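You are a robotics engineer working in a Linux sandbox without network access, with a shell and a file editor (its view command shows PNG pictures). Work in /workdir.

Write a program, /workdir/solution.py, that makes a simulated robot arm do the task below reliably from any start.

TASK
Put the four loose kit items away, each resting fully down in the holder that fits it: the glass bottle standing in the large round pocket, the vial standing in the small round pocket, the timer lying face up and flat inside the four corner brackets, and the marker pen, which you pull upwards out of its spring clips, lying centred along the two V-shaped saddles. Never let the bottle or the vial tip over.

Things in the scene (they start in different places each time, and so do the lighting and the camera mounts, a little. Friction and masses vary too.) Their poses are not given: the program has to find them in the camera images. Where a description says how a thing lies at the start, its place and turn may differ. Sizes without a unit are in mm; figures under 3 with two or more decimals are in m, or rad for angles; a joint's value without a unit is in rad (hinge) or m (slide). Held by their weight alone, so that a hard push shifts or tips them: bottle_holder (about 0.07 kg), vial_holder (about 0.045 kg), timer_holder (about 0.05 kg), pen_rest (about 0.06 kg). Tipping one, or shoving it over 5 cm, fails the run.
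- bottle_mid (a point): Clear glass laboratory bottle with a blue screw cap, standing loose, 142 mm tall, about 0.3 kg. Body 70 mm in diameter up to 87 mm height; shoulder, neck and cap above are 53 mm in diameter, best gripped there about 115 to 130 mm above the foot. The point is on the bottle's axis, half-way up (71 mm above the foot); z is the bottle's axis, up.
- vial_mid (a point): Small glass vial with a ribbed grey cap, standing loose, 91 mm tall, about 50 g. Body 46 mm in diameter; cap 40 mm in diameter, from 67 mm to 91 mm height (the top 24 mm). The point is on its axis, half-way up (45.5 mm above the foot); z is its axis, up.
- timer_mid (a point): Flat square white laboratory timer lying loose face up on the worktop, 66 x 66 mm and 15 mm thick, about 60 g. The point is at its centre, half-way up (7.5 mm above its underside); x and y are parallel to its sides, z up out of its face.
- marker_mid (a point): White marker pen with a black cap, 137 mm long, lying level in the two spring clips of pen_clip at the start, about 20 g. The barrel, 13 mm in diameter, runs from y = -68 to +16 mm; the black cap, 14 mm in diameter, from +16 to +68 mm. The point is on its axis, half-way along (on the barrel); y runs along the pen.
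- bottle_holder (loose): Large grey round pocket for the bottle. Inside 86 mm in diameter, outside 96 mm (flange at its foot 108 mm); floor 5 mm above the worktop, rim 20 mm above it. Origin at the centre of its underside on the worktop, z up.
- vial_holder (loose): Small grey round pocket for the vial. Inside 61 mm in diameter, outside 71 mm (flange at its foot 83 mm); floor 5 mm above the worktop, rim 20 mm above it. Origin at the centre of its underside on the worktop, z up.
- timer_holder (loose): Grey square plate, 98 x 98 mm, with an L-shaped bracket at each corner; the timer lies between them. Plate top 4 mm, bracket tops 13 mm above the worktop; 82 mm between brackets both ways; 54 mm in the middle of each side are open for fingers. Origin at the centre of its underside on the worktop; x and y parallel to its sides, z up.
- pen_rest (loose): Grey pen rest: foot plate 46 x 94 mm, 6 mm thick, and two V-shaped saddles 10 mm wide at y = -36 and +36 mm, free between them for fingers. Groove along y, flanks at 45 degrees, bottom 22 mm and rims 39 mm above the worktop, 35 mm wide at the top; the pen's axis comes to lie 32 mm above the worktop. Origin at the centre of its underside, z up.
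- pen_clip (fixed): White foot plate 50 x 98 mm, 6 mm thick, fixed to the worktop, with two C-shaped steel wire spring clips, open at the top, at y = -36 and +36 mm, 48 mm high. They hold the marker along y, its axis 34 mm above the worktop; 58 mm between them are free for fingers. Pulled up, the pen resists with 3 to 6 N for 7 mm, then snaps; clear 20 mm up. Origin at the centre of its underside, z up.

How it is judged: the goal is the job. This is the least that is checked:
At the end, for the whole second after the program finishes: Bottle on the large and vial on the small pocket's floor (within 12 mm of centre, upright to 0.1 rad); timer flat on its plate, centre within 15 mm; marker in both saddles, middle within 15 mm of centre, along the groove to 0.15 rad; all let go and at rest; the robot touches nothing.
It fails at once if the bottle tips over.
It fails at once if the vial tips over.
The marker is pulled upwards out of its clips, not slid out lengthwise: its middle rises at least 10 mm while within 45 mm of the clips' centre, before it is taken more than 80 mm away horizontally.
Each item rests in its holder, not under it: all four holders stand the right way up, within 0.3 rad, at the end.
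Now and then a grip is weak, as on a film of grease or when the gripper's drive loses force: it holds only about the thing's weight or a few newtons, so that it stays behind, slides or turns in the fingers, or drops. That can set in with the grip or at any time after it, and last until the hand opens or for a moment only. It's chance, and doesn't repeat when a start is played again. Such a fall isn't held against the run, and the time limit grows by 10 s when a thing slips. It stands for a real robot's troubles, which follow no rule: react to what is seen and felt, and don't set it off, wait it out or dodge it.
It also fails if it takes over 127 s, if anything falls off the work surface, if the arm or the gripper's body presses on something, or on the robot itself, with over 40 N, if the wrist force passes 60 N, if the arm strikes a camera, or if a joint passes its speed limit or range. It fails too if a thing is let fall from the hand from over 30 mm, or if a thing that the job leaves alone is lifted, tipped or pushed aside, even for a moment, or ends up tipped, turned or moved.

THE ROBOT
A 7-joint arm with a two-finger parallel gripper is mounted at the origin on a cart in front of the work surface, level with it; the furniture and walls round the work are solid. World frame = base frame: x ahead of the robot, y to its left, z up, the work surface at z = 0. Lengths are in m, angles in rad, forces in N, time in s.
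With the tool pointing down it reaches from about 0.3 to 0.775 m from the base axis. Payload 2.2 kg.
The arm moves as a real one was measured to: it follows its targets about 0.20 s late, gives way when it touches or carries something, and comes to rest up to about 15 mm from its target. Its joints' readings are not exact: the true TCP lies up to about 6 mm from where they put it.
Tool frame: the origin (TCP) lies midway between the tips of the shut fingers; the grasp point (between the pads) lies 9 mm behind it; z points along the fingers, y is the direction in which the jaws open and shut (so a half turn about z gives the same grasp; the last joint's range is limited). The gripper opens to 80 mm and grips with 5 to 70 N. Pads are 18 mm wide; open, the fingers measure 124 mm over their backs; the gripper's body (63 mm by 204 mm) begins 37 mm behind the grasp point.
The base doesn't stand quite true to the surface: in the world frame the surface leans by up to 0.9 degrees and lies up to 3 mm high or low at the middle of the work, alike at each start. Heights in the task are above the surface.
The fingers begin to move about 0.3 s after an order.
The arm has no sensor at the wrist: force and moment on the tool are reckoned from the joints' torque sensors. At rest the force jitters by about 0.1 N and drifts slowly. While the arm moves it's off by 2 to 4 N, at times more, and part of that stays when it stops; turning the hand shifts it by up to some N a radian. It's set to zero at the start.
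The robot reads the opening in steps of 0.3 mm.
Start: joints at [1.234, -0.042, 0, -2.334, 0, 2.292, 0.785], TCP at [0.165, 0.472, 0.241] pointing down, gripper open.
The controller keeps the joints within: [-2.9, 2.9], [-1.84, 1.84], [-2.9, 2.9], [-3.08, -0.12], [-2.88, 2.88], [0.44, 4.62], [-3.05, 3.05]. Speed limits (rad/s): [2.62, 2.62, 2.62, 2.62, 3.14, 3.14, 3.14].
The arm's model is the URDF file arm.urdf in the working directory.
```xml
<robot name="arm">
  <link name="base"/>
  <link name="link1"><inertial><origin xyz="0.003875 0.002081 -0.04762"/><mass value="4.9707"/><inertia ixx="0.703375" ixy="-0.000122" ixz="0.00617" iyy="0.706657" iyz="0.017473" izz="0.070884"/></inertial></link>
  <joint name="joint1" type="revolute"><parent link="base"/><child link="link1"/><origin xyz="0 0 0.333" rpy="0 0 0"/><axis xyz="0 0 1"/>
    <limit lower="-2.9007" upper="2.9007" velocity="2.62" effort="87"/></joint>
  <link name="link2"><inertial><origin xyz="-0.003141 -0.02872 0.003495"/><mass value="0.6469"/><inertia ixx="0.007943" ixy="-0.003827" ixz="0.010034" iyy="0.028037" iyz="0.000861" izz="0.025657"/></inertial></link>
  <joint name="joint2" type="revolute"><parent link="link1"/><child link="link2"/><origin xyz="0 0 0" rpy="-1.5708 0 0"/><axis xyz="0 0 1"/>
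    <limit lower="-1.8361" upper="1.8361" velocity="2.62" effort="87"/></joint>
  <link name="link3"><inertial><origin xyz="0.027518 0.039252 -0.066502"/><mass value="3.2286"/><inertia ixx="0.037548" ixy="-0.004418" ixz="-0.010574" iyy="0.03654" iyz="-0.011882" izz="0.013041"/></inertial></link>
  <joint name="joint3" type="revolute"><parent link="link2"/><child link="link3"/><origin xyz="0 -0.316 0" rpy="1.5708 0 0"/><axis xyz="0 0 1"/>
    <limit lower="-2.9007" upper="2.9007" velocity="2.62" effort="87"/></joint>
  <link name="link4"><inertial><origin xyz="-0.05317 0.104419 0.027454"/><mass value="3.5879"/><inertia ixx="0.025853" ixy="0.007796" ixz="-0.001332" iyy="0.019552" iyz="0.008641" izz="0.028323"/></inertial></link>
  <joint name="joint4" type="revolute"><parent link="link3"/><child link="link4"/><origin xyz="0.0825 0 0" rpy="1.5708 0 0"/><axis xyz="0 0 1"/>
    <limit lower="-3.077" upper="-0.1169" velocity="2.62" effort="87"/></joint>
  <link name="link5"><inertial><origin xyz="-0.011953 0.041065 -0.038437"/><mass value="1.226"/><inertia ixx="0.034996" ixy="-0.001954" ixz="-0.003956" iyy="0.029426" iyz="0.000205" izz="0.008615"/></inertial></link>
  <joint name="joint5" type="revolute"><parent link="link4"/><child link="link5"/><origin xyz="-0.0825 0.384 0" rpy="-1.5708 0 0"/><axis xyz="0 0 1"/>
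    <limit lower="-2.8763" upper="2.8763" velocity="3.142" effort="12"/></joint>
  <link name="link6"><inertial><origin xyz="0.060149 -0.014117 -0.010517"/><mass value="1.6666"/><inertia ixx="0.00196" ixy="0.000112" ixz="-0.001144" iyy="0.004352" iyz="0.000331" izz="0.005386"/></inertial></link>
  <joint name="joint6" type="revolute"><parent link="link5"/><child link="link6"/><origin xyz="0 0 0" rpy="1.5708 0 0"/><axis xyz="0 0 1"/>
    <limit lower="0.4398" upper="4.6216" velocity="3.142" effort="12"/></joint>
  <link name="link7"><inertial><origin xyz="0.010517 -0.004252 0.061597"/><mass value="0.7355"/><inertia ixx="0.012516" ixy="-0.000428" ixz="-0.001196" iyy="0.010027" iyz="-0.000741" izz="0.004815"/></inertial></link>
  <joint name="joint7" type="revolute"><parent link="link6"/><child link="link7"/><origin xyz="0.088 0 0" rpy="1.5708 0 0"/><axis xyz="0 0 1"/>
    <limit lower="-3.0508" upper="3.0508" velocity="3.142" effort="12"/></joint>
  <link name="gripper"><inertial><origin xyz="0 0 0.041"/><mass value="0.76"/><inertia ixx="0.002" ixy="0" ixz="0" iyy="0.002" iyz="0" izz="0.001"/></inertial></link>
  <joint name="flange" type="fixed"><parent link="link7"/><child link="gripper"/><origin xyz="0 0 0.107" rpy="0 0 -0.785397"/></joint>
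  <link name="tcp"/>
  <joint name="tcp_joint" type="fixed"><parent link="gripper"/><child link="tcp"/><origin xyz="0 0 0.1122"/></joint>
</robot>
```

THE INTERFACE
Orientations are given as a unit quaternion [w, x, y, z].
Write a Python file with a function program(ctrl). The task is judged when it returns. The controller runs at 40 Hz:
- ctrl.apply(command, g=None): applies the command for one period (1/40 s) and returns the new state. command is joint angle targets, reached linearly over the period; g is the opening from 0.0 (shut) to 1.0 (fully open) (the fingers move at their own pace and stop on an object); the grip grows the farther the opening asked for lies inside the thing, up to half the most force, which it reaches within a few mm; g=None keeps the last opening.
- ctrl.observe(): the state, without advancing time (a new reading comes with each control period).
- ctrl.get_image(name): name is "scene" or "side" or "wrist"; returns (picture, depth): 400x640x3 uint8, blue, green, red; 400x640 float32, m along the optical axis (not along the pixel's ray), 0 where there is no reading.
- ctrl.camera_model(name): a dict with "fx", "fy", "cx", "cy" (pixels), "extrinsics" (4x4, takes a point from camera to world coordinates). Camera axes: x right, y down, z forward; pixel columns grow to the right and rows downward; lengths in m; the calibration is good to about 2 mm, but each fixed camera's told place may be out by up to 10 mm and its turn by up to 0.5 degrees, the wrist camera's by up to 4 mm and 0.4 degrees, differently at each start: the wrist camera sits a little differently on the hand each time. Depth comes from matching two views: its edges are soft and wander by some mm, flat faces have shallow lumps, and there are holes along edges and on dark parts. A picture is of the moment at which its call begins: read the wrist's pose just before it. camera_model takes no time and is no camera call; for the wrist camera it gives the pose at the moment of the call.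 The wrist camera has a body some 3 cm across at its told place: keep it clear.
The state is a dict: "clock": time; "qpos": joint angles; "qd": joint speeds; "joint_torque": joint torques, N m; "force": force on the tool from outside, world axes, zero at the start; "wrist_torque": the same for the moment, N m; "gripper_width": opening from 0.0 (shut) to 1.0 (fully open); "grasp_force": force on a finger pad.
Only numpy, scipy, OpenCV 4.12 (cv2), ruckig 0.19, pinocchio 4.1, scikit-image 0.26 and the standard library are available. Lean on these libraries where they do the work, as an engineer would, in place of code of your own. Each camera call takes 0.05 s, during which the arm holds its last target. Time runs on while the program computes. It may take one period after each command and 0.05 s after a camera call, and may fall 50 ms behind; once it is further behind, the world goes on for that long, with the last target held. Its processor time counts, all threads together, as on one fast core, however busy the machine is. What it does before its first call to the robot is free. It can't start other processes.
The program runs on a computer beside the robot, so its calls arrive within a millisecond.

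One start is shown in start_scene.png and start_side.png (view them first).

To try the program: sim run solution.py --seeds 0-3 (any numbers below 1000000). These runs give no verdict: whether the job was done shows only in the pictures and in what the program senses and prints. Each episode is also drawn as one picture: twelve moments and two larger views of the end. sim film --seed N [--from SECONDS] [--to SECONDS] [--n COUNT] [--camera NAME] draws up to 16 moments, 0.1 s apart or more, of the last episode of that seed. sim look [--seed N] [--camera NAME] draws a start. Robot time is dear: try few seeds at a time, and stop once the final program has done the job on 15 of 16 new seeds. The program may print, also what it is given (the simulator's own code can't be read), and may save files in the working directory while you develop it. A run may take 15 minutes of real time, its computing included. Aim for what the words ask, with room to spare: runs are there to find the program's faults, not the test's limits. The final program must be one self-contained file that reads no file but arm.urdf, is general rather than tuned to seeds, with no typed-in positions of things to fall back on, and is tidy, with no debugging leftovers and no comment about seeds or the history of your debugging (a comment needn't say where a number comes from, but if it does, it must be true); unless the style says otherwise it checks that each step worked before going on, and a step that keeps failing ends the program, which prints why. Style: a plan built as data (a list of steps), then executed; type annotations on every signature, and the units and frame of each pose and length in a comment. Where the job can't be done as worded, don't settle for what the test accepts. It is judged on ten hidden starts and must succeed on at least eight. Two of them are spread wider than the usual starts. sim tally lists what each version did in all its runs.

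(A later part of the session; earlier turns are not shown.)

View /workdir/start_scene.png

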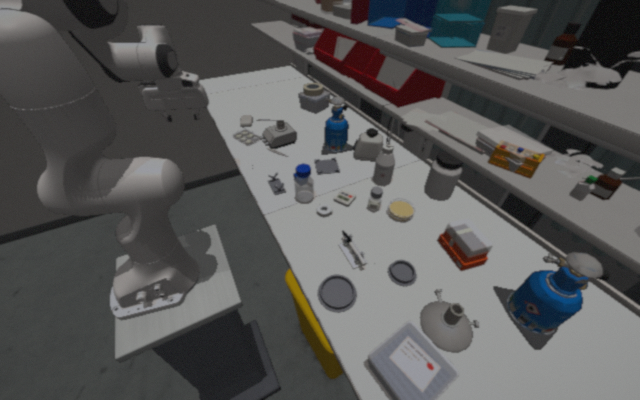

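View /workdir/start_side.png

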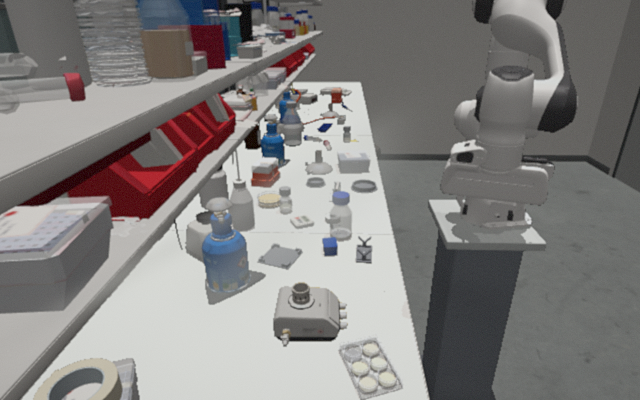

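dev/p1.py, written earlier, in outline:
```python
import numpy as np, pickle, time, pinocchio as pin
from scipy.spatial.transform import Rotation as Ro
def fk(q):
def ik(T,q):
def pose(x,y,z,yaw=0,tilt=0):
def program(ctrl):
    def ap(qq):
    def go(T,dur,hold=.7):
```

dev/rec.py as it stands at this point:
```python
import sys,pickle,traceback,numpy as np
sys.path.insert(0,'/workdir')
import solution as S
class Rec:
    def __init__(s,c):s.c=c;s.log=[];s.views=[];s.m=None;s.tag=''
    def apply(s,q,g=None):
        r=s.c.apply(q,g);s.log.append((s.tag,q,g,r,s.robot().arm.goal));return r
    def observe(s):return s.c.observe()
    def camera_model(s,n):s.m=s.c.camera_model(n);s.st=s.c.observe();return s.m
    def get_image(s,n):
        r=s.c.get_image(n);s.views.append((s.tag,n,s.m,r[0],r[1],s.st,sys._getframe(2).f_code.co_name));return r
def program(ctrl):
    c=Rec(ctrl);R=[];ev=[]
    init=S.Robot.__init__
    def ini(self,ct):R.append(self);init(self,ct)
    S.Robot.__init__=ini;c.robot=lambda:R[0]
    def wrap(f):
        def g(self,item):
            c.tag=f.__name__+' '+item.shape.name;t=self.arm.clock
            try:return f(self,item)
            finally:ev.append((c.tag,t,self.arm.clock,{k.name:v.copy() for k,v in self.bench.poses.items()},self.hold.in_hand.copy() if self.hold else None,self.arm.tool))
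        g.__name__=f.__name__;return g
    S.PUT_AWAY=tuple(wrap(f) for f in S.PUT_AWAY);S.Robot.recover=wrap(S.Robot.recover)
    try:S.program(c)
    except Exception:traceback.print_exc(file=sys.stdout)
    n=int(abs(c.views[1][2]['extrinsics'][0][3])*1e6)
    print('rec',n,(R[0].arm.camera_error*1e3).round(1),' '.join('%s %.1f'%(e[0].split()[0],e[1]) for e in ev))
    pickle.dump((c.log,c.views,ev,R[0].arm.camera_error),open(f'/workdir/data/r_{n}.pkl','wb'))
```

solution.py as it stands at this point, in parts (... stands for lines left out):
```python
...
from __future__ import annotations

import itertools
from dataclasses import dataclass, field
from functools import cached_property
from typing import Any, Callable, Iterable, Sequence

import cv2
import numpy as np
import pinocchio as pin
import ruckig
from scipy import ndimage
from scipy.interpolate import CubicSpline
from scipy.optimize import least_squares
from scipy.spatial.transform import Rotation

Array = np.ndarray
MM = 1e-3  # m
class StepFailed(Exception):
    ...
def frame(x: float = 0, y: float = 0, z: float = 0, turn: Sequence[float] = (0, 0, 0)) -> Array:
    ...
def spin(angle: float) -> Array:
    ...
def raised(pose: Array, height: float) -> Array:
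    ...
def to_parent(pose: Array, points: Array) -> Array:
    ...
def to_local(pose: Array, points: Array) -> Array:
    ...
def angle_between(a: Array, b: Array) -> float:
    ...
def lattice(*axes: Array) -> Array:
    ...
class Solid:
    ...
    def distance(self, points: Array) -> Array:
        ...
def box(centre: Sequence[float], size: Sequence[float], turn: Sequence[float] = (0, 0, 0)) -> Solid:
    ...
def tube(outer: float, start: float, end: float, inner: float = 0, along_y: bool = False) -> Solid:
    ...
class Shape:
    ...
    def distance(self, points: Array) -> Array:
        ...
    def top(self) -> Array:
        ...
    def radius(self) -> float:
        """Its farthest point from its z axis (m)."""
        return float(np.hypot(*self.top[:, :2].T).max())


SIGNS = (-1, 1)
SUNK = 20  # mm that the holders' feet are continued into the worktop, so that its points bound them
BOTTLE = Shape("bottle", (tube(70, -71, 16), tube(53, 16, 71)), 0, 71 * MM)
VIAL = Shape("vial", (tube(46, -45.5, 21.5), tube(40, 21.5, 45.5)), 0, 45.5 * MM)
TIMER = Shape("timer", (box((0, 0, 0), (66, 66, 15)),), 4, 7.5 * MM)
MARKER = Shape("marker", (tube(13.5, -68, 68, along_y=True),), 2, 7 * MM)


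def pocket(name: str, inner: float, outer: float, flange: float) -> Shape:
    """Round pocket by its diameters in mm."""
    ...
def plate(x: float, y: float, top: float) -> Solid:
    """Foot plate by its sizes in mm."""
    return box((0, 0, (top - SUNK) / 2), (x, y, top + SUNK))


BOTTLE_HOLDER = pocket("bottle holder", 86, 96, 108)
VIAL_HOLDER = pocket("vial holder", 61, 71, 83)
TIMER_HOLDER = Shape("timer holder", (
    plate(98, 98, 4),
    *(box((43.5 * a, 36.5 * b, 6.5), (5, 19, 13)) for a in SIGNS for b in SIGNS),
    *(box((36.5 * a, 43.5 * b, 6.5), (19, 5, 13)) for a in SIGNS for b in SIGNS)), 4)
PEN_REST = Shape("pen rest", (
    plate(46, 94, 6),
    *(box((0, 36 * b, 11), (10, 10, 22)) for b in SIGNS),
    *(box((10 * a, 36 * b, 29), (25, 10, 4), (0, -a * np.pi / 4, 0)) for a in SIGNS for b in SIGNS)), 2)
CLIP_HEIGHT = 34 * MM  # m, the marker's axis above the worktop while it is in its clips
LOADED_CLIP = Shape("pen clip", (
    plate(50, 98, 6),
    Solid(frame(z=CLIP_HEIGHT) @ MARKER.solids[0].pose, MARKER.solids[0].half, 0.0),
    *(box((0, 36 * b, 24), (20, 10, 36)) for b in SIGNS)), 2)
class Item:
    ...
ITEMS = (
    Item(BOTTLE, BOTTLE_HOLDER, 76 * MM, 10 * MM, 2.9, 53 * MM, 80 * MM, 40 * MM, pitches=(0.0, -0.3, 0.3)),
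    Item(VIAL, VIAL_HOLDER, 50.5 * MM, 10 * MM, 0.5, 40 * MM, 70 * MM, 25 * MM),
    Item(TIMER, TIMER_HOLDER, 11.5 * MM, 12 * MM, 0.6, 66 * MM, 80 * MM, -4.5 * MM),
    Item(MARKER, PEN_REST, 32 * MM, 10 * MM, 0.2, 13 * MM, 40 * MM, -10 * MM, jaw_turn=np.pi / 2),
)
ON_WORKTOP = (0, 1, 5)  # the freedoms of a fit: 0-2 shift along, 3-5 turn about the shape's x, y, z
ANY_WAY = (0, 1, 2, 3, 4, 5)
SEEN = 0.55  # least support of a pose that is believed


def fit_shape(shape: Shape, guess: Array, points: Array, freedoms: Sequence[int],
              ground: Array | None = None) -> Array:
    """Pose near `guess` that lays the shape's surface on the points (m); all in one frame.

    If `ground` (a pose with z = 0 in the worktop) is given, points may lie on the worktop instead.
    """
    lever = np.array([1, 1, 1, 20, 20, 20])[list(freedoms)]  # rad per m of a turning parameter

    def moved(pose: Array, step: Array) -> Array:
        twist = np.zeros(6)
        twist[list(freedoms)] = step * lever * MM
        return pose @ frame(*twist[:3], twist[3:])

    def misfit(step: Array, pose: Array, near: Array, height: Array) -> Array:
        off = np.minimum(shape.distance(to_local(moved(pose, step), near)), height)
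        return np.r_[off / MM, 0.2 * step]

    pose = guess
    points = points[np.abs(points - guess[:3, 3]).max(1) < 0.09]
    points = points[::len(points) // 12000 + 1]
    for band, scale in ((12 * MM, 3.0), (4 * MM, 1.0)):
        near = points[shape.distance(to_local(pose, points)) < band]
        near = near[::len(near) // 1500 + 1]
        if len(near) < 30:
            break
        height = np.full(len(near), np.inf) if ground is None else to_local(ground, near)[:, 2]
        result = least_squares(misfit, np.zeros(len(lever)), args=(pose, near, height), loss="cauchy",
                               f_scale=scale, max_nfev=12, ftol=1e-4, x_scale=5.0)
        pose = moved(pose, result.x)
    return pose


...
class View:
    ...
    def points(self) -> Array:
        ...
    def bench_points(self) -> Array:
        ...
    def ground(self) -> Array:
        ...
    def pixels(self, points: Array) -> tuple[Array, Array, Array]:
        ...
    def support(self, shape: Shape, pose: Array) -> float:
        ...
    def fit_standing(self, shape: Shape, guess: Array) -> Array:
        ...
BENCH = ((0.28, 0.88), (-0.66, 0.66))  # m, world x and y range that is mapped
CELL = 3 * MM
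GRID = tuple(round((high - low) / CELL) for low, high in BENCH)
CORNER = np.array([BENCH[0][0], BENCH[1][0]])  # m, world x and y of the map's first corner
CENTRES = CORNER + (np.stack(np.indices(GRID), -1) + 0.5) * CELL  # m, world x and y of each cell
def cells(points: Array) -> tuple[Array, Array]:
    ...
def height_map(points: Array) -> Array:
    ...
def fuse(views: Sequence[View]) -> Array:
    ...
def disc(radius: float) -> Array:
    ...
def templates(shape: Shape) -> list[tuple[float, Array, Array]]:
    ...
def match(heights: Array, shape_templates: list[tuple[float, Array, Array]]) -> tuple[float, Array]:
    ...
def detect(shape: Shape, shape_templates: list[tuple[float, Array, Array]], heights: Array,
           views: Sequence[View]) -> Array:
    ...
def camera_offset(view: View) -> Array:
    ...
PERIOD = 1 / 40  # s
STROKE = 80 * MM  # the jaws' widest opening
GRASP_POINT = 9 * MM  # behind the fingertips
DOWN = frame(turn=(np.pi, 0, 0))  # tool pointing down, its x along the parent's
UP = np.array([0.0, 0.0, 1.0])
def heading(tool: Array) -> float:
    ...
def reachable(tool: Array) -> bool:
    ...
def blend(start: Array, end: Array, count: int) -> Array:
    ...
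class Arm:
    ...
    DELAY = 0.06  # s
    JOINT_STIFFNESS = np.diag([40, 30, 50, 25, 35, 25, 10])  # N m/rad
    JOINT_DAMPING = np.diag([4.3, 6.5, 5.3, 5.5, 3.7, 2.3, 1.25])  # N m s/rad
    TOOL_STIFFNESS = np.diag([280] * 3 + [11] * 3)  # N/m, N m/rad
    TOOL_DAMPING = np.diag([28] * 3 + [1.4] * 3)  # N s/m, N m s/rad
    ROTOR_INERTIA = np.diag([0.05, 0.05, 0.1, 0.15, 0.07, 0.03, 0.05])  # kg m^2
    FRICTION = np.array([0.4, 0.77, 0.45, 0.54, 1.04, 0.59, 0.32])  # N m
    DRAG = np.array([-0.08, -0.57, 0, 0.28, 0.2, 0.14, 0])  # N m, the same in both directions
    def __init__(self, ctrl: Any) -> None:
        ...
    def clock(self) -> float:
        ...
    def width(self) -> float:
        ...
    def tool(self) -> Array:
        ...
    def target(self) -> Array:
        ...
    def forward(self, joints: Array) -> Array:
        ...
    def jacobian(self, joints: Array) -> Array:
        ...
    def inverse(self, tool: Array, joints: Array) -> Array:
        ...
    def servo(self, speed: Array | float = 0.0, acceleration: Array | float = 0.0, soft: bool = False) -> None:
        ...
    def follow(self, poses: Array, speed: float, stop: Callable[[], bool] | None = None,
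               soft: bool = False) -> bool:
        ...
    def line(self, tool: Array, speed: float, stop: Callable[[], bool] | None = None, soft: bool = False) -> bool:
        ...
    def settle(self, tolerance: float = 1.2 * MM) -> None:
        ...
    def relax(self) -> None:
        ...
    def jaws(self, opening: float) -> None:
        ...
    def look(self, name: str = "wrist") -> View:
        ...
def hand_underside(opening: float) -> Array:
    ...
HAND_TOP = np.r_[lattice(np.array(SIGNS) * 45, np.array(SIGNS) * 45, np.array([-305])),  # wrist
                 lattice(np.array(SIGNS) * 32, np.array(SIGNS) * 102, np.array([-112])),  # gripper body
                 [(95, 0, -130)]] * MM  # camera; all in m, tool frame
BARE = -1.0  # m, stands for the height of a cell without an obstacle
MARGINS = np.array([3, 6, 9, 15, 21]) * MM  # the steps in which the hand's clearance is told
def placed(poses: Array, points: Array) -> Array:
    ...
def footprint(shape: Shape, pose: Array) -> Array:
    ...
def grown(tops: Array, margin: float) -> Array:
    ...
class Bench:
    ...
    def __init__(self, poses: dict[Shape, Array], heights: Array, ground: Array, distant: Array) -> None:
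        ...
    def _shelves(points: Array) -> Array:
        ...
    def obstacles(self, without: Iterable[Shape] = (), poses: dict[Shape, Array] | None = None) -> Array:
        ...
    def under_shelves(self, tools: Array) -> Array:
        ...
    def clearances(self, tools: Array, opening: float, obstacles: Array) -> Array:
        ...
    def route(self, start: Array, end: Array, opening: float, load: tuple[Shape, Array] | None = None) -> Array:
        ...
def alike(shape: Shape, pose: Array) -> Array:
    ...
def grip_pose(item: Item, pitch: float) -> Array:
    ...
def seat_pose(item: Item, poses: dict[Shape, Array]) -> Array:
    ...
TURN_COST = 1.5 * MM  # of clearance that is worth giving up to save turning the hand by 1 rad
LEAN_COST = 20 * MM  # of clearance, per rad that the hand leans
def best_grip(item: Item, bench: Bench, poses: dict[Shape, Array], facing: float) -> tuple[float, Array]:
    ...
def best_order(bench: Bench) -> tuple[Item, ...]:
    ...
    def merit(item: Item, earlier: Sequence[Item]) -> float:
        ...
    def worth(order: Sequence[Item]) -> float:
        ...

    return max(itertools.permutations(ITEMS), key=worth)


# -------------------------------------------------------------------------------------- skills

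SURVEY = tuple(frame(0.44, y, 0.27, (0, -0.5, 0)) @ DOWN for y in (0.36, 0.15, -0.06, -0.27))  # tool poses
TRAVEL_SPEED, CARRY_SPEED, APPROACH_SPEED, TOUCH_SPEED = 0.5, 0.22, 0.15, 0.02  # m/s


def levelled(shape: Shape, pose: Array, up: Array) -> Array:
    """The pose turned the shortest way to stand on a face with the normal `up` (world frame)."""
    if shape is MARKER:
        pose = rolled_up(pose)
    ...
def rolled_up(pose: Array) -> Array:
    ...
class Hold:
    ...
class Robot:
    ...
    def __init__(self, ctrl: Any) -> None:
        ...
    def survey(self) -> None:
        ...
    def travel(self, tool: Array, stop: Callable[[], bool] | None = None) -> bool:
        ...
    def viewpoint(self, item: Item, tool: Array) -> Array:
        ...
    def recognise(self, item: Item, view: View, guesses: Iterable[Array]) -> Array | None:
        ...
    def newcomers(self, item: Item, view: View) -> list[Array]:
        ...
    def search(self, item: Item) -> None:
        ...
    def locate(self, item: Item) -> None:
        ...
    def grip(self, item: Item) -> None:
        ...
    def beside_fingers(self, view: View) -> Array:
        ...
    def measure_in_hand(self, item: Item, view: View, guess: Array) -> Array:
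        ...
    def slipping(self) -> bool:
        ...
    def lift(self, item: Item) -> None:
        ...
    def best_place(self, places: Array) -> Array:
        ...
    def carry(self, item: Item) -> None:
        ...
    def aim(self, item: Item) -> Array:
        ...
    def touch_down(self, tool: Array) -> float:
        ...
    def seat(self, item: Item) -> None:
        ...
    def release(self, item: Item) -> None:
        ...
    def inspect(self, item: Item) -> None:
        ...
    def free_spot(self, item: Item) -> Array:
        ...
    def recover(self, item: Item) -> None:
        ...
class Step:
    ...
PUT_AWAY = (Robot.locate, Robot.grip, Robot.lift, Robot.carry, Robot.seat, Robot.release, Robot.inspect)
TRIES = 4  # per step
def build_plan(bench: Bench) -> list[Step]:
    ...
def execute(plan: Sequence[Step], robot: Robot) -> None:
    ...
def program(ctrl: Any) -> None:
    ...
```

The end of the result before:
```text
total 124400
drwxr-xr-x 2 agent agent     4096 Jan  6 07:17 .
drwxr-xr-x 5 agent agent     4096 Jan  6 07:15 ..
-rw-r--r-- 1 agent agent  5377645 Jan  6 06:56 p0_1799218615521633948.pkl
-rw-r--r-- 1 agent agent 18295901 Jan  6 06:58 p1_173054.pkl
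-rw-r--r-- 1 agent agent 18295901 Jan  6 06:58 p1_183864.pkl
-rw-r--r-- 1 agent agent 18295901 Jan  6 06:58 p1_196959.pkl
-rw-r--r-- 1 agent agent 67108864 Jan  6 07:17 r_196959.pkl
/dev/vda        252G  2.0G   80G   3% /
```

```bash
cd /workdir; rm data/r_*; python3 - <<'E'
s=open('dev/rec.py').read()
s=s.replace("    pickle.dump((c.log,c.views,","    import cv2\n    c.views=[(a,b,m,cv2.imencode('.jpg',im)[1],cv2.imencode('.png',(d*1e4).clip(0,65535).astype(np.uint16))[1],st,f) for a,b,m,im,d,st,f in c.views]\n    pickle.dump((c.log,c.views,")
open('dev/rec.py','w').write(s)
E
cat > dev/ld.py <<'E'
import sys,pickle;sys.path[:0]=['/workdir/dev','/workdir']
from solution import *
from p1 import fk
np.set_printoptions(precision=1,suppress=True,linewidth=200)
SH={s.name:s for s in [BOTTLE,VIAL,TIMER,MARKER,LOADED_CLIP,BOTTLE_HOLDER,VIAL_HOLDER,TIMER_HOLDER,PEN_REST]}
def load(n):
    log,vs,ev,ce=pickle.load(open(f'/workdir/data/r_{n}.pkl','rb'));V=[]
    for tag,name,m,im,d,st,f in vs:
        T=fk(st['qpos']);E=np.array(m['extrinsics'])
        if name=='wrist':E[:3,3]-=T[:3,:3]@ce
        v=View((cv2.imdecode(d,-1)*1e-4).astype(np.float32),np.array([m[k] for k in('fx','fy','cx','cy')]),E,T);v.im=cv2.imdecode(im,1);v.tag=tag;v.f=f;v.t=st['clock'];v.st=st;V.append(v)
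    return log,V,ev
def overlay(v,parts):
    im=v.im.copy()
    for s,p,c in parts:
        r,cc,_=v.pixels(to_parent(p,s.top));im[r[::2],cc[::2]]=c
    return im
def sheet(ims,n,path='/workdir/pics/a.png',f=1):
    ims=list(ims)+[ims[0]*0]*(-len(ims)%n)
    cv2.imwrite(path,cv2.resize(np.vstack([np.hstack(ims[i:i+n]) for i in range(0,len(ims),n)]),None,fx=f,fy=f,interpolation=cv2.INTER_AREA))
def show(n):
    log,V,ev=load(n);ims=[]
    for tag,t0,t1,poses,ih,tool in ev:
        it=[i for i in ITEMS if i.shape.name==tag.split()[1]][0]
        vs=[v for v in V if v.tag==tag and t0<=v.t<=t1 and v.f!='slipping']
        if not vs:continue
        v=vs[-1];p=v.tool@ih if ih is not None else poses[it.shape.name]
        im=overlay(v,[(it.shape,p,(0,0,255)),(it.holder,poses[it.holder.name],(0,255,0))]);cv2.putText(im,'%s %.1f'%(tag,v.t),(110,20),0,.7,(255,0,0),2);ims.append(im[:,100:560])
        print(tag,round(v.t,1),'sup %.2f %.2f'%(v.support(it.shape,p),v.support(it.holder,poses[it.holder.name])),'item',p[:3,3]*1e3,'holder',poses[it.holder.name][:3,3]*1e3,*(() if ih is None else ('in hand',ih[:3,3]*1e3,ih[:3,2]*1e3)))
    sheet(ims,4)
if __name__=='__main__':show(sys.argv[1])
E
sim run dev/rec.py --seeds 1-3
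```

```text
seed 1: ran (52.09 s, 2.19 s of it while the program computed)
  peaks (forces smoothed over 0.04 s; joint_speed as a share of its limit): {'wrist_N': 8.84, 'joint_speed': 0.47}
  printed:
     18.2 s: the vial is in its holder, 1.3 mm off centre, 0.2 mm high, 0.037 rad askew
     30.1 s: the timer is in its holder, 9.9 mm off centre, -0.1 mm high, 0.002 rad askew
     39.3 s: the bottle is in its holder, 0.5 mm off centre, 0.9 mm high, 0.011 rad askew
     50.2 s: the marker is in its holder, 0.6 mm off centre, -0.9 mm high, 0.006 rad askew
    All four items are put away.
    rec 196959 [ 0.3 -2.4 -0.2] locate 6.0 grip 9.6 lift 12.4 carry 13.0 seat 14.7 release 16.7 inspect 18.0 locate 18.2 grip 19.9 lift 22.5 carry 23.4 seat 26.6 release 28.8 inspect 29.9 locate 30.1 grip 31.9 lift 33.9 carry 34.5 seat 35.9 release 37.9 inspect 39.2 locate 39.3 grip 41.1 lift 43.3 carry 44.3 seat 46.8 release 48.8 inspect 50.1
seed 2: ran (51.7 s, 2.12 s of it while the program computed)
  peaks (forces smoothed over 0.04 s; joint_speed as a share of its limit): {'wrist_N': 11.89, 'joint_speed': 0.5}
  printed:
     20.3 s: the timer is in its holder, 11.3 mm off centre, -0.2 mm high, 0.002 rad askew
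     29.8 s: the bottle is in its holder, 0.9 mm off centre, -0.2 mm high, 0.014 rad askew
     39.6 s: the vial is in its holder, 0.7 mm off centre, -0.6 mm high, 0.033 rad askew
     50.0 s: the marker is in its holder, 1.6 mm off centre, -1.2 mm high, 0.006 rad askew
    All four items are put away.
    rec 173054 [-1.2  0.4 -0. ] locate 6.0 grip 12.0 lift 13.9 carry 14.6 seat 16.8 release 19.0 inspect 20.2 locate 20.3 grip 22.1 lift 24.1 carry 24.8 seat 26.4 release 28.4 inspect 29.6 locate 29.8 grip 31.9 lift 34.2 carry 34.9 seat 35.8 release 38.1 inspect 39.4 locate 39.6 grip 41.7 lift 43.9 carry 44.9 seat 46.5 release 48.5 inspect 49.8
seed 3: ran (50.57 s, 1.92 s of it while the program computed)
  peaks (forces smoothed over 0.04 s; joint_speed as a share of its limit): {'wrist_N': 11.21, 'joint_speed': 0.54}
  printed:
     19.1 s: the vial is in its holder, 1.1 mm off centre, -0.0 mm high, 0.023 rad askew
     28.6 s: the timer is in its holder, 10.8 mm off centre, -0.1 mm high, 0.001 rad askew
     38.1 s: the bottle is in its holder, 1.1 mm off centre, 0.7 mm high, 0.007 rad askew
     48.8 s: the marker is in its holder, 0.3 mm off centre, -1.0 mm high, 0.006 rad askew
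    All four items are put away.
    rec 183864 [ 2.2  0.3 -1.2] locate 6.0 grip 9.8 lift 12.1 carry 12.8 seat 16.0 release 17.6 inspect 18.9 locate 19.1 grip 20.8 lift 22.9 carry 23.6 seat 24.9 release 27.3 inspect 28.4 locate 28.6 grip 30.3 lift 32.3 carry 32.9 seat 34.7 release 36.7 inspect 38.0 locate 38.1 grip 40.5 lift 42.7 carry 43.6 seat 45.4 release 47.4 inspect 48.7
seed 1 drawn, picture: /workdir/pics/film_8_1.png
seed 2 drawn, picture: /workdir/pics/film_8_2.png
seed 3 drawn, picture: /workdir/pics/film_8_3.png
3 run
```

```bash
cd /workdir; python3 dev/ld.py 173054
```

View /workdir/pics/a.png

```text
locate timer 12.0 sup 0.85 0.00 item [ 372.4 -251.1    8.9] holder [ 628.8 -147.8    7.6]
grip timer 13.9 sup 0.80 0.00 item [ 382.5 -246.3    8.4] holder [ 628.8 -147.8    7.6] in hand [10.5 -3.6 -3.5] [   -0.5     0.7 -1000. ]
seat timer 17.5 sup 0.94 0.98 item [ 626.6 -143.2   43.8] holder [ 627.1 -142.8    4.6] in hand [-0.6 -2.4 -3.4] [    3.5    -0.1 -1000. ]
inspect timer 20.3 sup 0.74 0.93 item [ 635.3 -134.7   16.2] holder [ 627.4 -142.7    4.8]
locate bottle 22.1 sup 0.85 0.43 item [ 515.4 -349.3   76.5] holder [ 460.4 -159.4    4.9]
grip bottle 24.1 sup 0.89 0.26 item [ 515.4 -348.3   76. ] holder [ 460.4 -159.4    4.9] in hand [ 0.  -0.6 40.5] [ -11.5    0.2 -999.9]
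seat bottle 26.5 sup 0.91 0.89 item [ 456.9 -160.2  112.2] holder [ 458.8 -159.1    3.1] in hand [-0.7 -0.4 40.4] [    0.5    -3.7 -1000. ]
inspect bottle 29.8 sup 0.85 0.72 item [ 458.  -158.6   79. ] holder [ 458.8 -159.     3.2]
locate vial 31.8 sup 0.73 0.61 item [495.3 330.3  45.7] holder [407.8 406.8   1. ]
grip vial 34.2 sup 0.77 0.35 item [495.9 330.6  45.2] holder [407.8 406.8   1. ] in hand [ 1.4  0.1 24.9] [   7.8  -12.  -999.9]
seat vial 36.2 sup 0.80 0.92 item [404.8 408.4  82.5] holder [405.8 403.6  -0.9] in hand [ 1.   0.1 24.8] [  16.7  -19.5 -999.7]
inspect vial 39.5 sup 0.74 0.89 item [405.2 403.2  49.3] holder [406.1 403.7  -0.7]
locate marker 41.6 sup 0.79 0.06 item [611.2 250.6  35.6] holder [403.7 250.2   2.1]
grip marker 43.8 sup 0.86 0.00 item [609.7 253.5  35. ] holder [403.7 250.2   2.1] in hand [  2.9  -0.8 -10. ] [   -9.1    -0.9 -1000. ]
seat marker 46.6 sup 0.87 0.95 item [403.7 248.2  65.8] holder [400.6 245.7  -1.2] in hand [  1.9  -0.8 -10.1] [   -7.3    -0.8 -1000. ]
inspect marker 49.9 sup 0.81 0.87 item [400.3 247.9  29.8] holder [401.2 246.3  -0.9]
```

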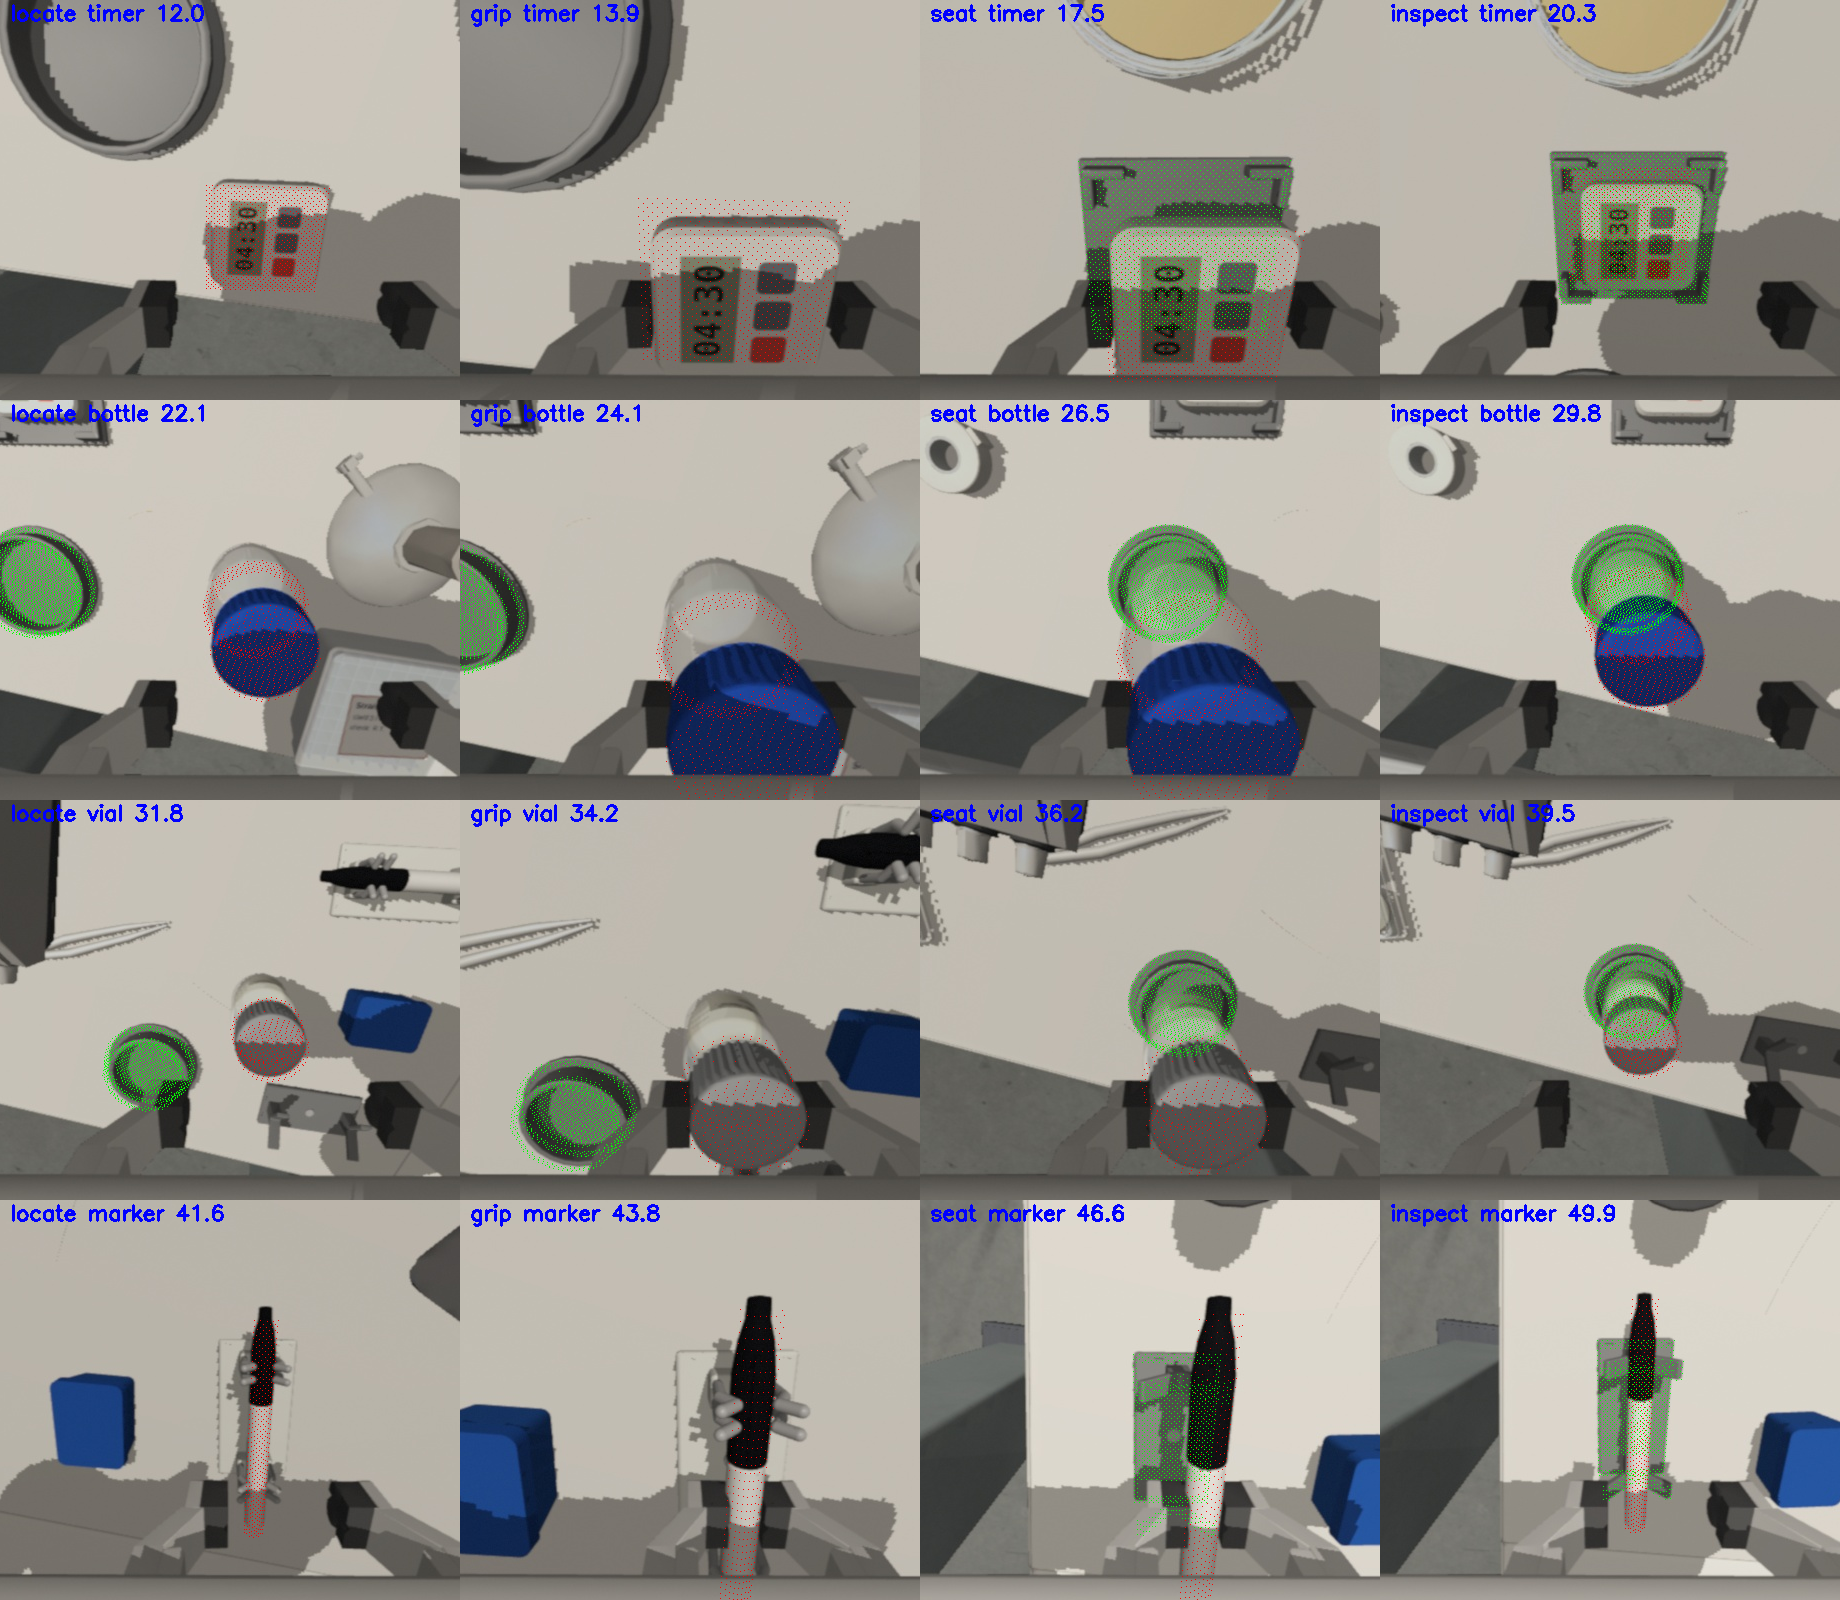

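```bash
cd /workdir; cat > dev/prof.py <<'E'
from ld import *
def sc(a,b,ra,rb,k=5,I=None,c=(0,0,0)):
    W=int((ra[1]-ra[0])*k);H=int((rb[1]-rb[0])*k)
    if I is None:
        I=np.full((H,W,3),255,np.uint8)
        for t in range(-200,200,10):
            col=(220,220,220) if t else (0,0,255)
            cv2.line(I,(int((t-ra[0])*k),0),(int((t-ra[0])*k),H),col);cv2.line(I,(0,int((rb[1]-t)*k)),(W,int((rb[1]-t)*k)),col)
    i=((rb[1]-b)*k).astype(int);j=((a-ra[0])*k).astype(int);m=(i>=0)&(i<H)&(j>=0)&(j<W);I[i[m],j[m]]=c if len(c)==3 else c[m];return I
log,V,ev=load(173054)
def get(tag,name,vtag=None):
    e=[e for e in ev if e[0]==tag][-1];v=[v for v in V if v.tag==(vtag or tag) and v.f!='slipping'][-1];return to_local(e[3][name],v.points)*1e3
col=lambda z,a,b:cv2.applyColorMap(np.clip((z-a)/(b-a)*255,0,255).astype(np.uint8)[:,None],cv2.COLORMAP_TURBO)[:,0]
out=np.full((1400,1800,3),128,np.uint8)
def put(I,y,x):out[y:y+I.shape[0],x:x+I.shape[1]]=I
P=get('inspect timer','timer holder');k=abs(P[:,1])<12;put(sc(P[k,0],P[k,2],(-60,60),(-5,25)),0,0);k=abs(P[:,0])<12;put(sc(P[k,1],P[k,2],(-60,60),(-5,25)),155,0)
I=sc(P[:,0],P[:,1],(-60,60),(-60,60),c=col(P[:,2],0,22));put(cv2.erode(I,np.ones((2,2))),310,0)
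for i,n in enumerate(('bottle','vial')):
    P=get('locate '+n,n);put(sc(np.hypot(P[:,0],P[:,1]),P[:,2],(0,50),(-80,80)),0,610+i*255)
    P=get('seat '+n,n+' holder');put(sc(np.hypot(P[:,0],P[:,1]),P[:,2],(0,65),(-5,30)),920+i*180,0)
P=get('inspect marker','marker');k=(abs(P[:,0])<3);put(sc(P[k,1],P[k,2],(-80,80),(-15,15)),810,610)
k=(abs(P[:,1])<25)&(abs(P[:,1])>5);put(sc(P[k,0],P[k,2],(-20,20),(-15,15)),810,1420)
P=get('locate marker','pen clip');k=abs(P[:,0])<30;put(sc(P[k,1],P[k,2],(-80,80),(-5,55)),970,610);k=abs(abs(P[:,1])-36)<10;put(sc(P[k,0],P[k,2],(-35,35),(-5,55)),970,1420)
P=get('seat marker','pen rest');k=abs(abs(P[:,1])-36)<7;put(sc(P[k,0],P[k,2],(-35,35),(-5,55)),0,1130)
cv2.imwrite('pics/a.png',out)
E
python3 dev/prof.py
```

View /workdir/pics/a.png

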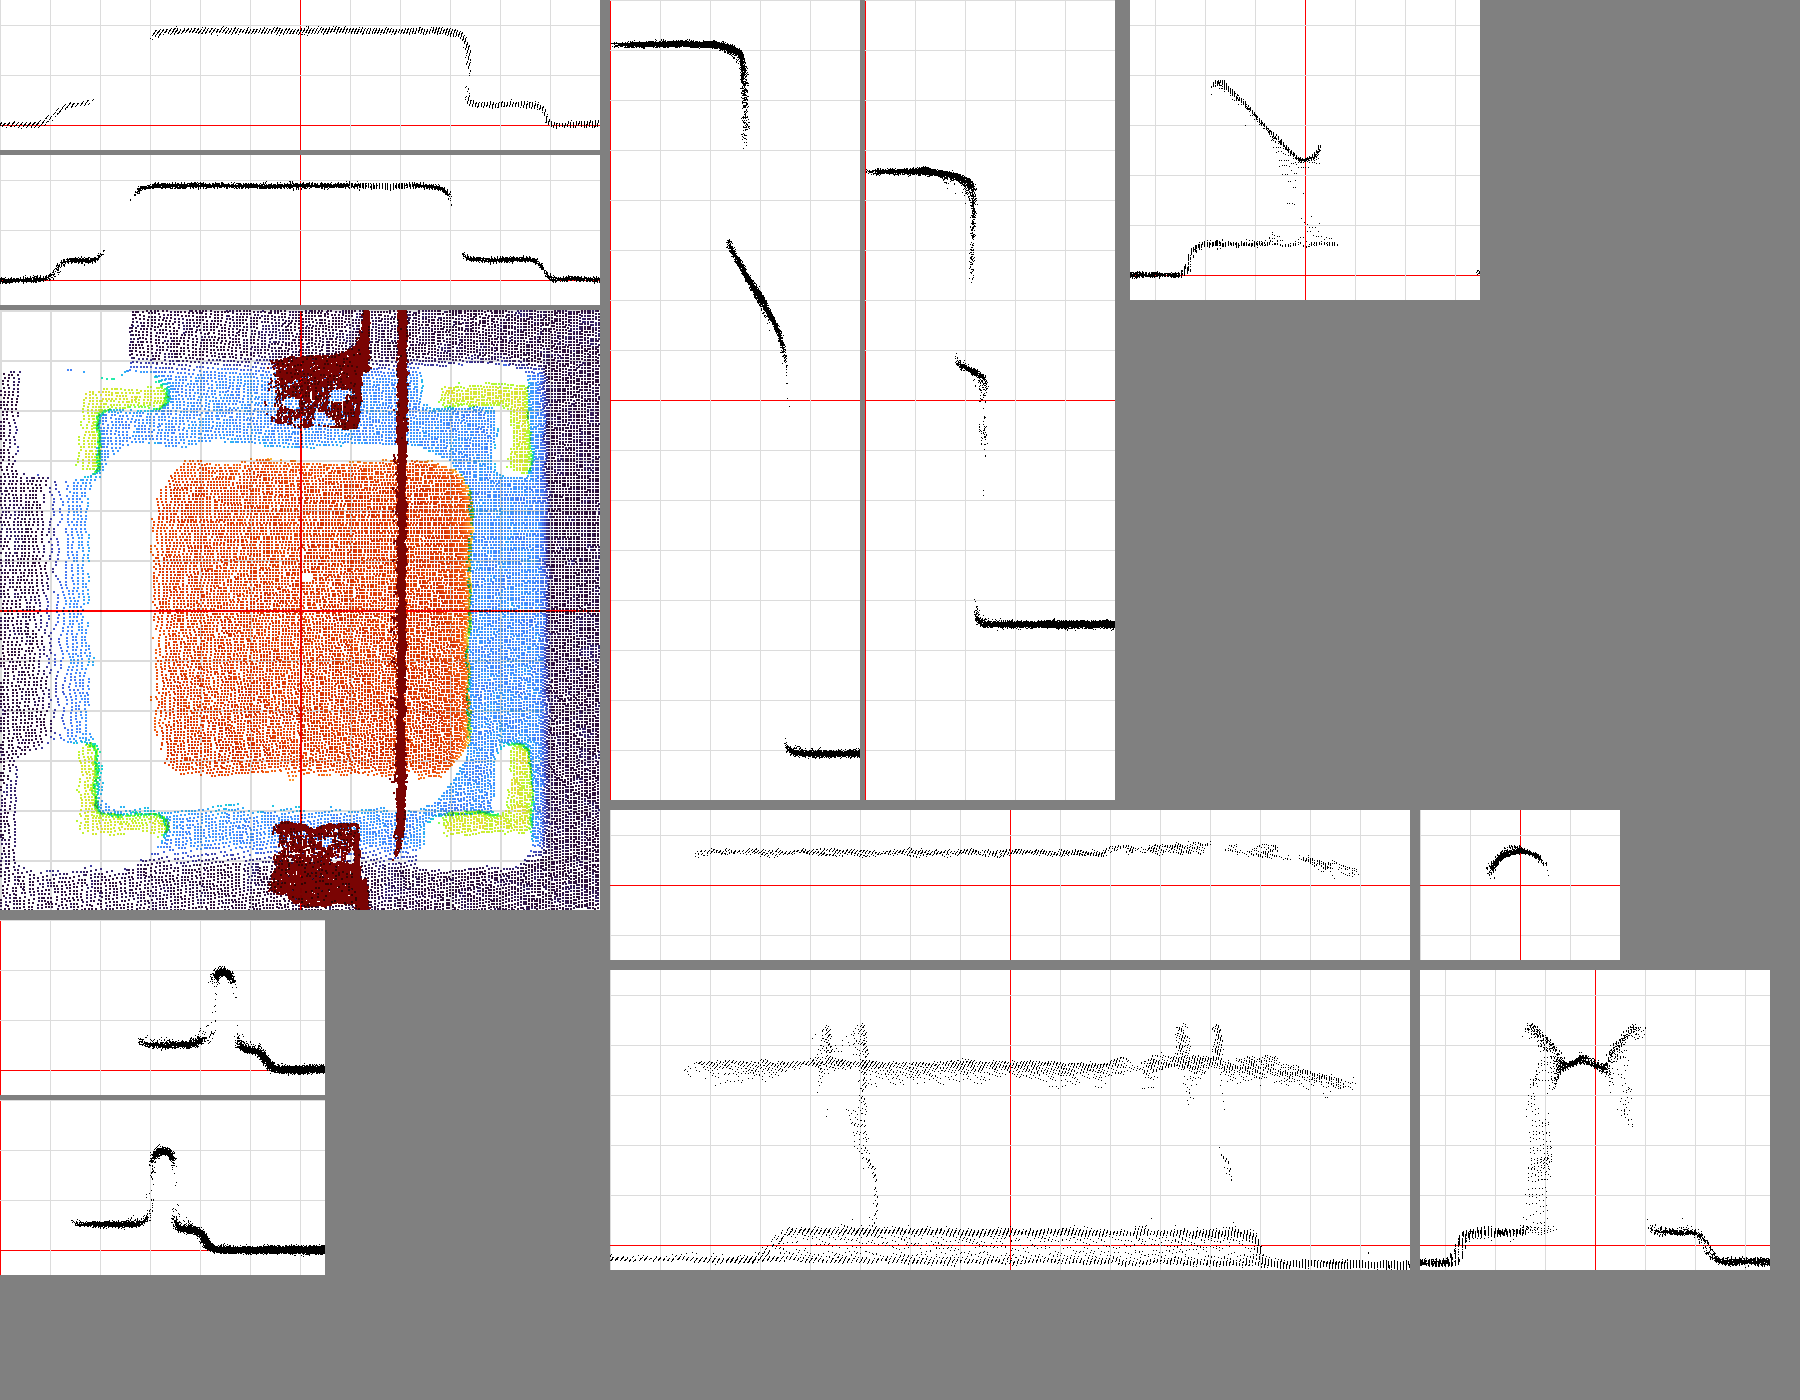

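```bash
cd /workdir; python3 - <<'E'
s=open('solution.py').read()
def R(a,b):
    global s
    assert s.count(a)==1,(a,s.count(a));s=s.replace(a,b)
R('''(tube(70, -71, 16), tube(53, 16, 71))''','''(tube(70, -71, 14), tube(64, -71, 21), tube(56, -71, 28), tube(46, -71, 71),
                          tube(53, 48, 71))''')
R('''(tube(46, -45.5, 21.5), tube(40, 21.5, 45.5))''','''(tube(46, -45.5, 6), tube(34, -45.5, 45.5), tube(40, 21.5, 44))''')
R('''        near = points[shape.distance(to_local(pose, points)) < band]
''','''        local = to_local(pose, points)
        above_support = local[:, 2] > 4 * MM - shape.rest if shape.rest else True
        near = points[(shape.distance(local) < band) & above_support]
''')
R('''    If `ground` (a pose with z = 0 in the worktop) is given, points may lie on the worktop instead.
''','''    If `ground` (a pose with z = 0 in the worktop) is given, points may lie on the worktop instead.
    Points level with a loose item's underside belong to what it rests on and are left out.
''')
R('0.5, 0.22, 0.15, 0.02','0.5, 0.15, 0.15, 0.02')
open('solution.py','w').write(s)
E
cat > dev/t3.py <<'E'
from ld import *
rng=np.random.default_rng(0)
for n in (196959,173054,183864):
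    log,V,ev=load(n)
    for tag,t0,t1,poses,ih,tool in ev:
        it=[i for i in ITEMS if i.shape.name==tag.split()[1]][0];s=it.shape
        vs=[v for v in V if v.tag==tag and t0<=v.t<=t1 and v.f!='slipping']
        if not vs:continue
        v=vs[-1];o=[]
        for k in range(6):
            d=frame(*(rng.normal(size=3)*[4,4,2]*MM),(0,0,rng.normal()*.05))
            if ih is None:
                p=fit_shape(s,poses[s.name]@d,v.bench_points,ANY_WAY,v.ground)
                ref=poses[it.holder.name]@frame(z=it.seat) if 'inspect' in tag else poses[s.name]
                e=np.linalg.inv(ref)@p
            else:
                class A:width=v.st['gripper_width']*.08
                class B:arm=A
                e=fit_shape(s,ih@d,Robot.beside_fingers(B,v),ANY_WAY);p=v.tool@e
            o.append(np.r_[e[:3,3]*1e3,e[2,:2]*1e3,v.support(s,p)*100])
        print('%-15s'%tag,np.mean(o,0),'+-',np.std(o,0))
E
cd dev; sed -i "s#'arm.urdf'#'/workdir/arm.urdf'#" p1.py; OMP_NUM_THREADS=1 python3 t3.py | sort -s -k2,2
```

```text
locate bottle   [-0.3 -0.   0.  -5.  -0.4 87. ] +- [0.1 0.1 0.  0.9 0.8 0.3]
grip bottle     [-0.7 -0.8 40.2  3.6  3.3 89.1] +- [0.1 0.1 0.  0.7 0.8 0.3]
seat bottle     [-0.7 -0.6 40.2  2.8  3.8 88.6] +- [0.  0.1 0.  0.5 0.6 0.5]
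inspect bottle  [-1.2 -0.6  1.  -6.  -1.6 86.3] +- [0.1 0.1 0.  1.2 1.6 0.3]
locate bottle   [-0.3 -0.   0.  -2.6 -3.8 85.6] +- [0.1 0.1 0.  0.6 1.5 0.2]
grip bottle     [-0.7 -0.5 40.3  2.   3.4 88.9] +- [0.  0.1 0.  0.9 1.  0.4]
seat bottle     [-0.6 -0.5 40.3  0.   4.4 89.1] +- [0.  0.1 0.  0.5 1.  0.6]
inspect bottle  [ 0.  -1.2 -0.2 -3.3 -0.6 86.5] +- [0.1 0.1 0.  0.9 1.  0.6]
locate bottle   [ 0.3  0.3  0.  -1.2  3.1 84.7] +- [0.2 0.  0.  1.7 0.8 0.2]
grip bottle     [ 0.  -0.4 40.3  1.5 -5.1 88.3] +- [0.  0.1 0.  1.5 0.5 0.5]
seat bottle     [ 0.1 -0.3 40.3  2.1 -4.3 89.1] +- [0.  0.1 0.  0.7 0.5 0.8]
inspect bottle  [ 0.7  0.1  0.8  0.2  3.7 85.9] +- [0.1 0.1 0.  1.6 0.9 0.3]
locate marker   [-0.  -0.6  0.1  0.1  7.8 80. ] +- [0.  0.5 0.  0.2 0.3 0.8]
grip marker     [ -0.2  -1.  -10.1   0.6  -6.3  87.3] +- [0.2 0.  0.  0.  0.7 0.5]
seat marker     [ -0.1  -1.  -10.1   0.5  -6.6  87. ] +- [0.2 0.  0.  0.2 0.2 0.1]
inspect marker  [ -0.1   0.1  -0.9 -17.6   5.3  81.6] +- [0.  0.2 0.  0.  0.3 0.6]
locate marker   [ 0.  -0.4  0.   0.   7.2 78.8] +- [0.  0.2 0.  0.2 0.3 0.4]
grip marker     [  3.   -0.9 -10.1  -0.8 -10.4  85.6] +- [0.1 0.  0.  0.1 1.5 0.6]
seat marker     [  2.   -0.9 -10.1  -0.7  -6.9  87. ] +- [0.1 0.  0.  0.1 0.7 0.6]
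inspect marker  [ -0.1   1.5  -1.2 -20.7   6.1  80.4] +- [0.  4.2 0.  0.1 1.  0.7]
locate marker   [ 0.  -1.1  0.1 -0.1 -7.7 79.3] +- [0.  2.3 0.  0.2 0.7 0.3]
grip marker     [ 1.4 -0.6 -9.4 -0.8  7.9 84.8] +- [0.1 0.  0.  0.  0.9 0.5]
seat marker     [ 0.6 -0.8 -9.4 -0.7  7.7 87. ] +- [0.1 0.  0.  0.1 0.6 0.6]
inspect marker  [ 0.   0.5 -1.  15.4 -5.7 81. ] +- [0.  0.2 0.  0.  0.5 0.2]
locate timer    [-0.4  0.1  0.1 -1.8  2.4 86.3] +- [1.7 0.1 0.  0.7 0.3 0.3]
grip timer      [-0.5  0.6 -4.   1.4 -4.1 93.7] +- [0.1 1.6 0.  0.7 0.3 0.4]
seat timer      [-0.4 -0.6 -4.   0.7 -3.2 93.8] +- [0.  2.  0.  0.5 0.3 0.5]
inspect timer   [ 2.7  1.6 -0.1  0.7  2.9 85.6] +- [3.1 2.3 0.  1.5 1.6 1.5]
locate timer    [-0.1 -1.8  0.  -1.9 -1.4 85.5] +- [0.1 2.2 0.  0.5 1.1 0.1]
grip timer      [-0.5 -0.7 -3.5  3.5  0.  93.2] +- [0.  2.5 0.  0.4 0.6 0.8]
seat timer      [-0.5 -2.8 -3.4  3.8  0.5 93.7] +- [0.  0.4 0.  0.3 0.3 0.2]
inspect timer   [ 3.6  0.1 -0.2 -2.7 -2.1 83.6] +- [3.4 2.7 0.  1.3 1.2 2.4]
locate timer    [-0.1  0.1  0.  -1.3  0.9 86.4] +- [0.3 0.  0.  1.  0.7 0.4]
grip timer      [ 1.2 -2.5 -4.2  2.4 -4.1 92.6] +- [2.7 1.1 0.  0.6 1.6 3.5]
seat timer      [ 0.1 -0.4 -4.3  1.6 -2.5 93.4] +- [0.  2.3 0.  0.8 0.5 0.7]
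inspect timer   [-1.4  3.1 -0.1 -0.4  1.8 86.1] +- [1.9 2.2 0.  1.2 1.5 0.9]
locate vial     [ 0.7  0.4  0.1  3.9 35.8 90.7] +- [0.  0.  0.  1.3 2.1 0.2]
grip vial       [ -0.5  -1.2  25.  -11.3 -20.8  91.8] +- [0.  0.  0.  0.9 2.3 0.4]
seat vial       [ -0.5  -1.2  24.9 -10.9 -20.1  93.9] +- [0.  0.  0.  0.8 1.2 0.5]
inspect vial    [ 0.9 -1.1  0.4  6.  39.4 90.1] +- [0.  0.1 0.  2.6 3.2 0.6]
locate vial     [  0.6   0.6   0.1 -12.5 -20.   85.5] +- [0.  0.1 0.  1.3 2.9 0.9]
grip vial       [ 1.5  0.2 24.7  6.2 15.9 90.5] +- [0.  0.  0.  0.8 0.9 0.3]
seat vial       [ 1.5  0.1 24.7  5.  17.5 94. ] +- [0.  0.  0.  1.5 2.1 0.5]
inspect vial    [ -0.9   1.6  -0.5 -11.3 -25.6  86.6] +- [0.2 0.4 0.  2.6 3.1 0.7]
locate vial     [ 0.5  0.4  0.2 15.7 25.7 87.1] +- [0.  0.1 0.  1.5 1.9 0.8]
grip vial       [  1.   -1.   24.2 -19.  -21.   92. ] +- [0.  0.1 0.  0.7 2.6 0.5]
seat vial       [  1.   -1.2  24.2 -17.7 -22.6  91.4] +- [0.  0.  0.  0.8 0.9 0.5]
inspect vial    [ 0.  -0.3  0.1 14.3 27.3 87.6] +- [0.  0.1 0.  1.1 2.4 0.6]
```

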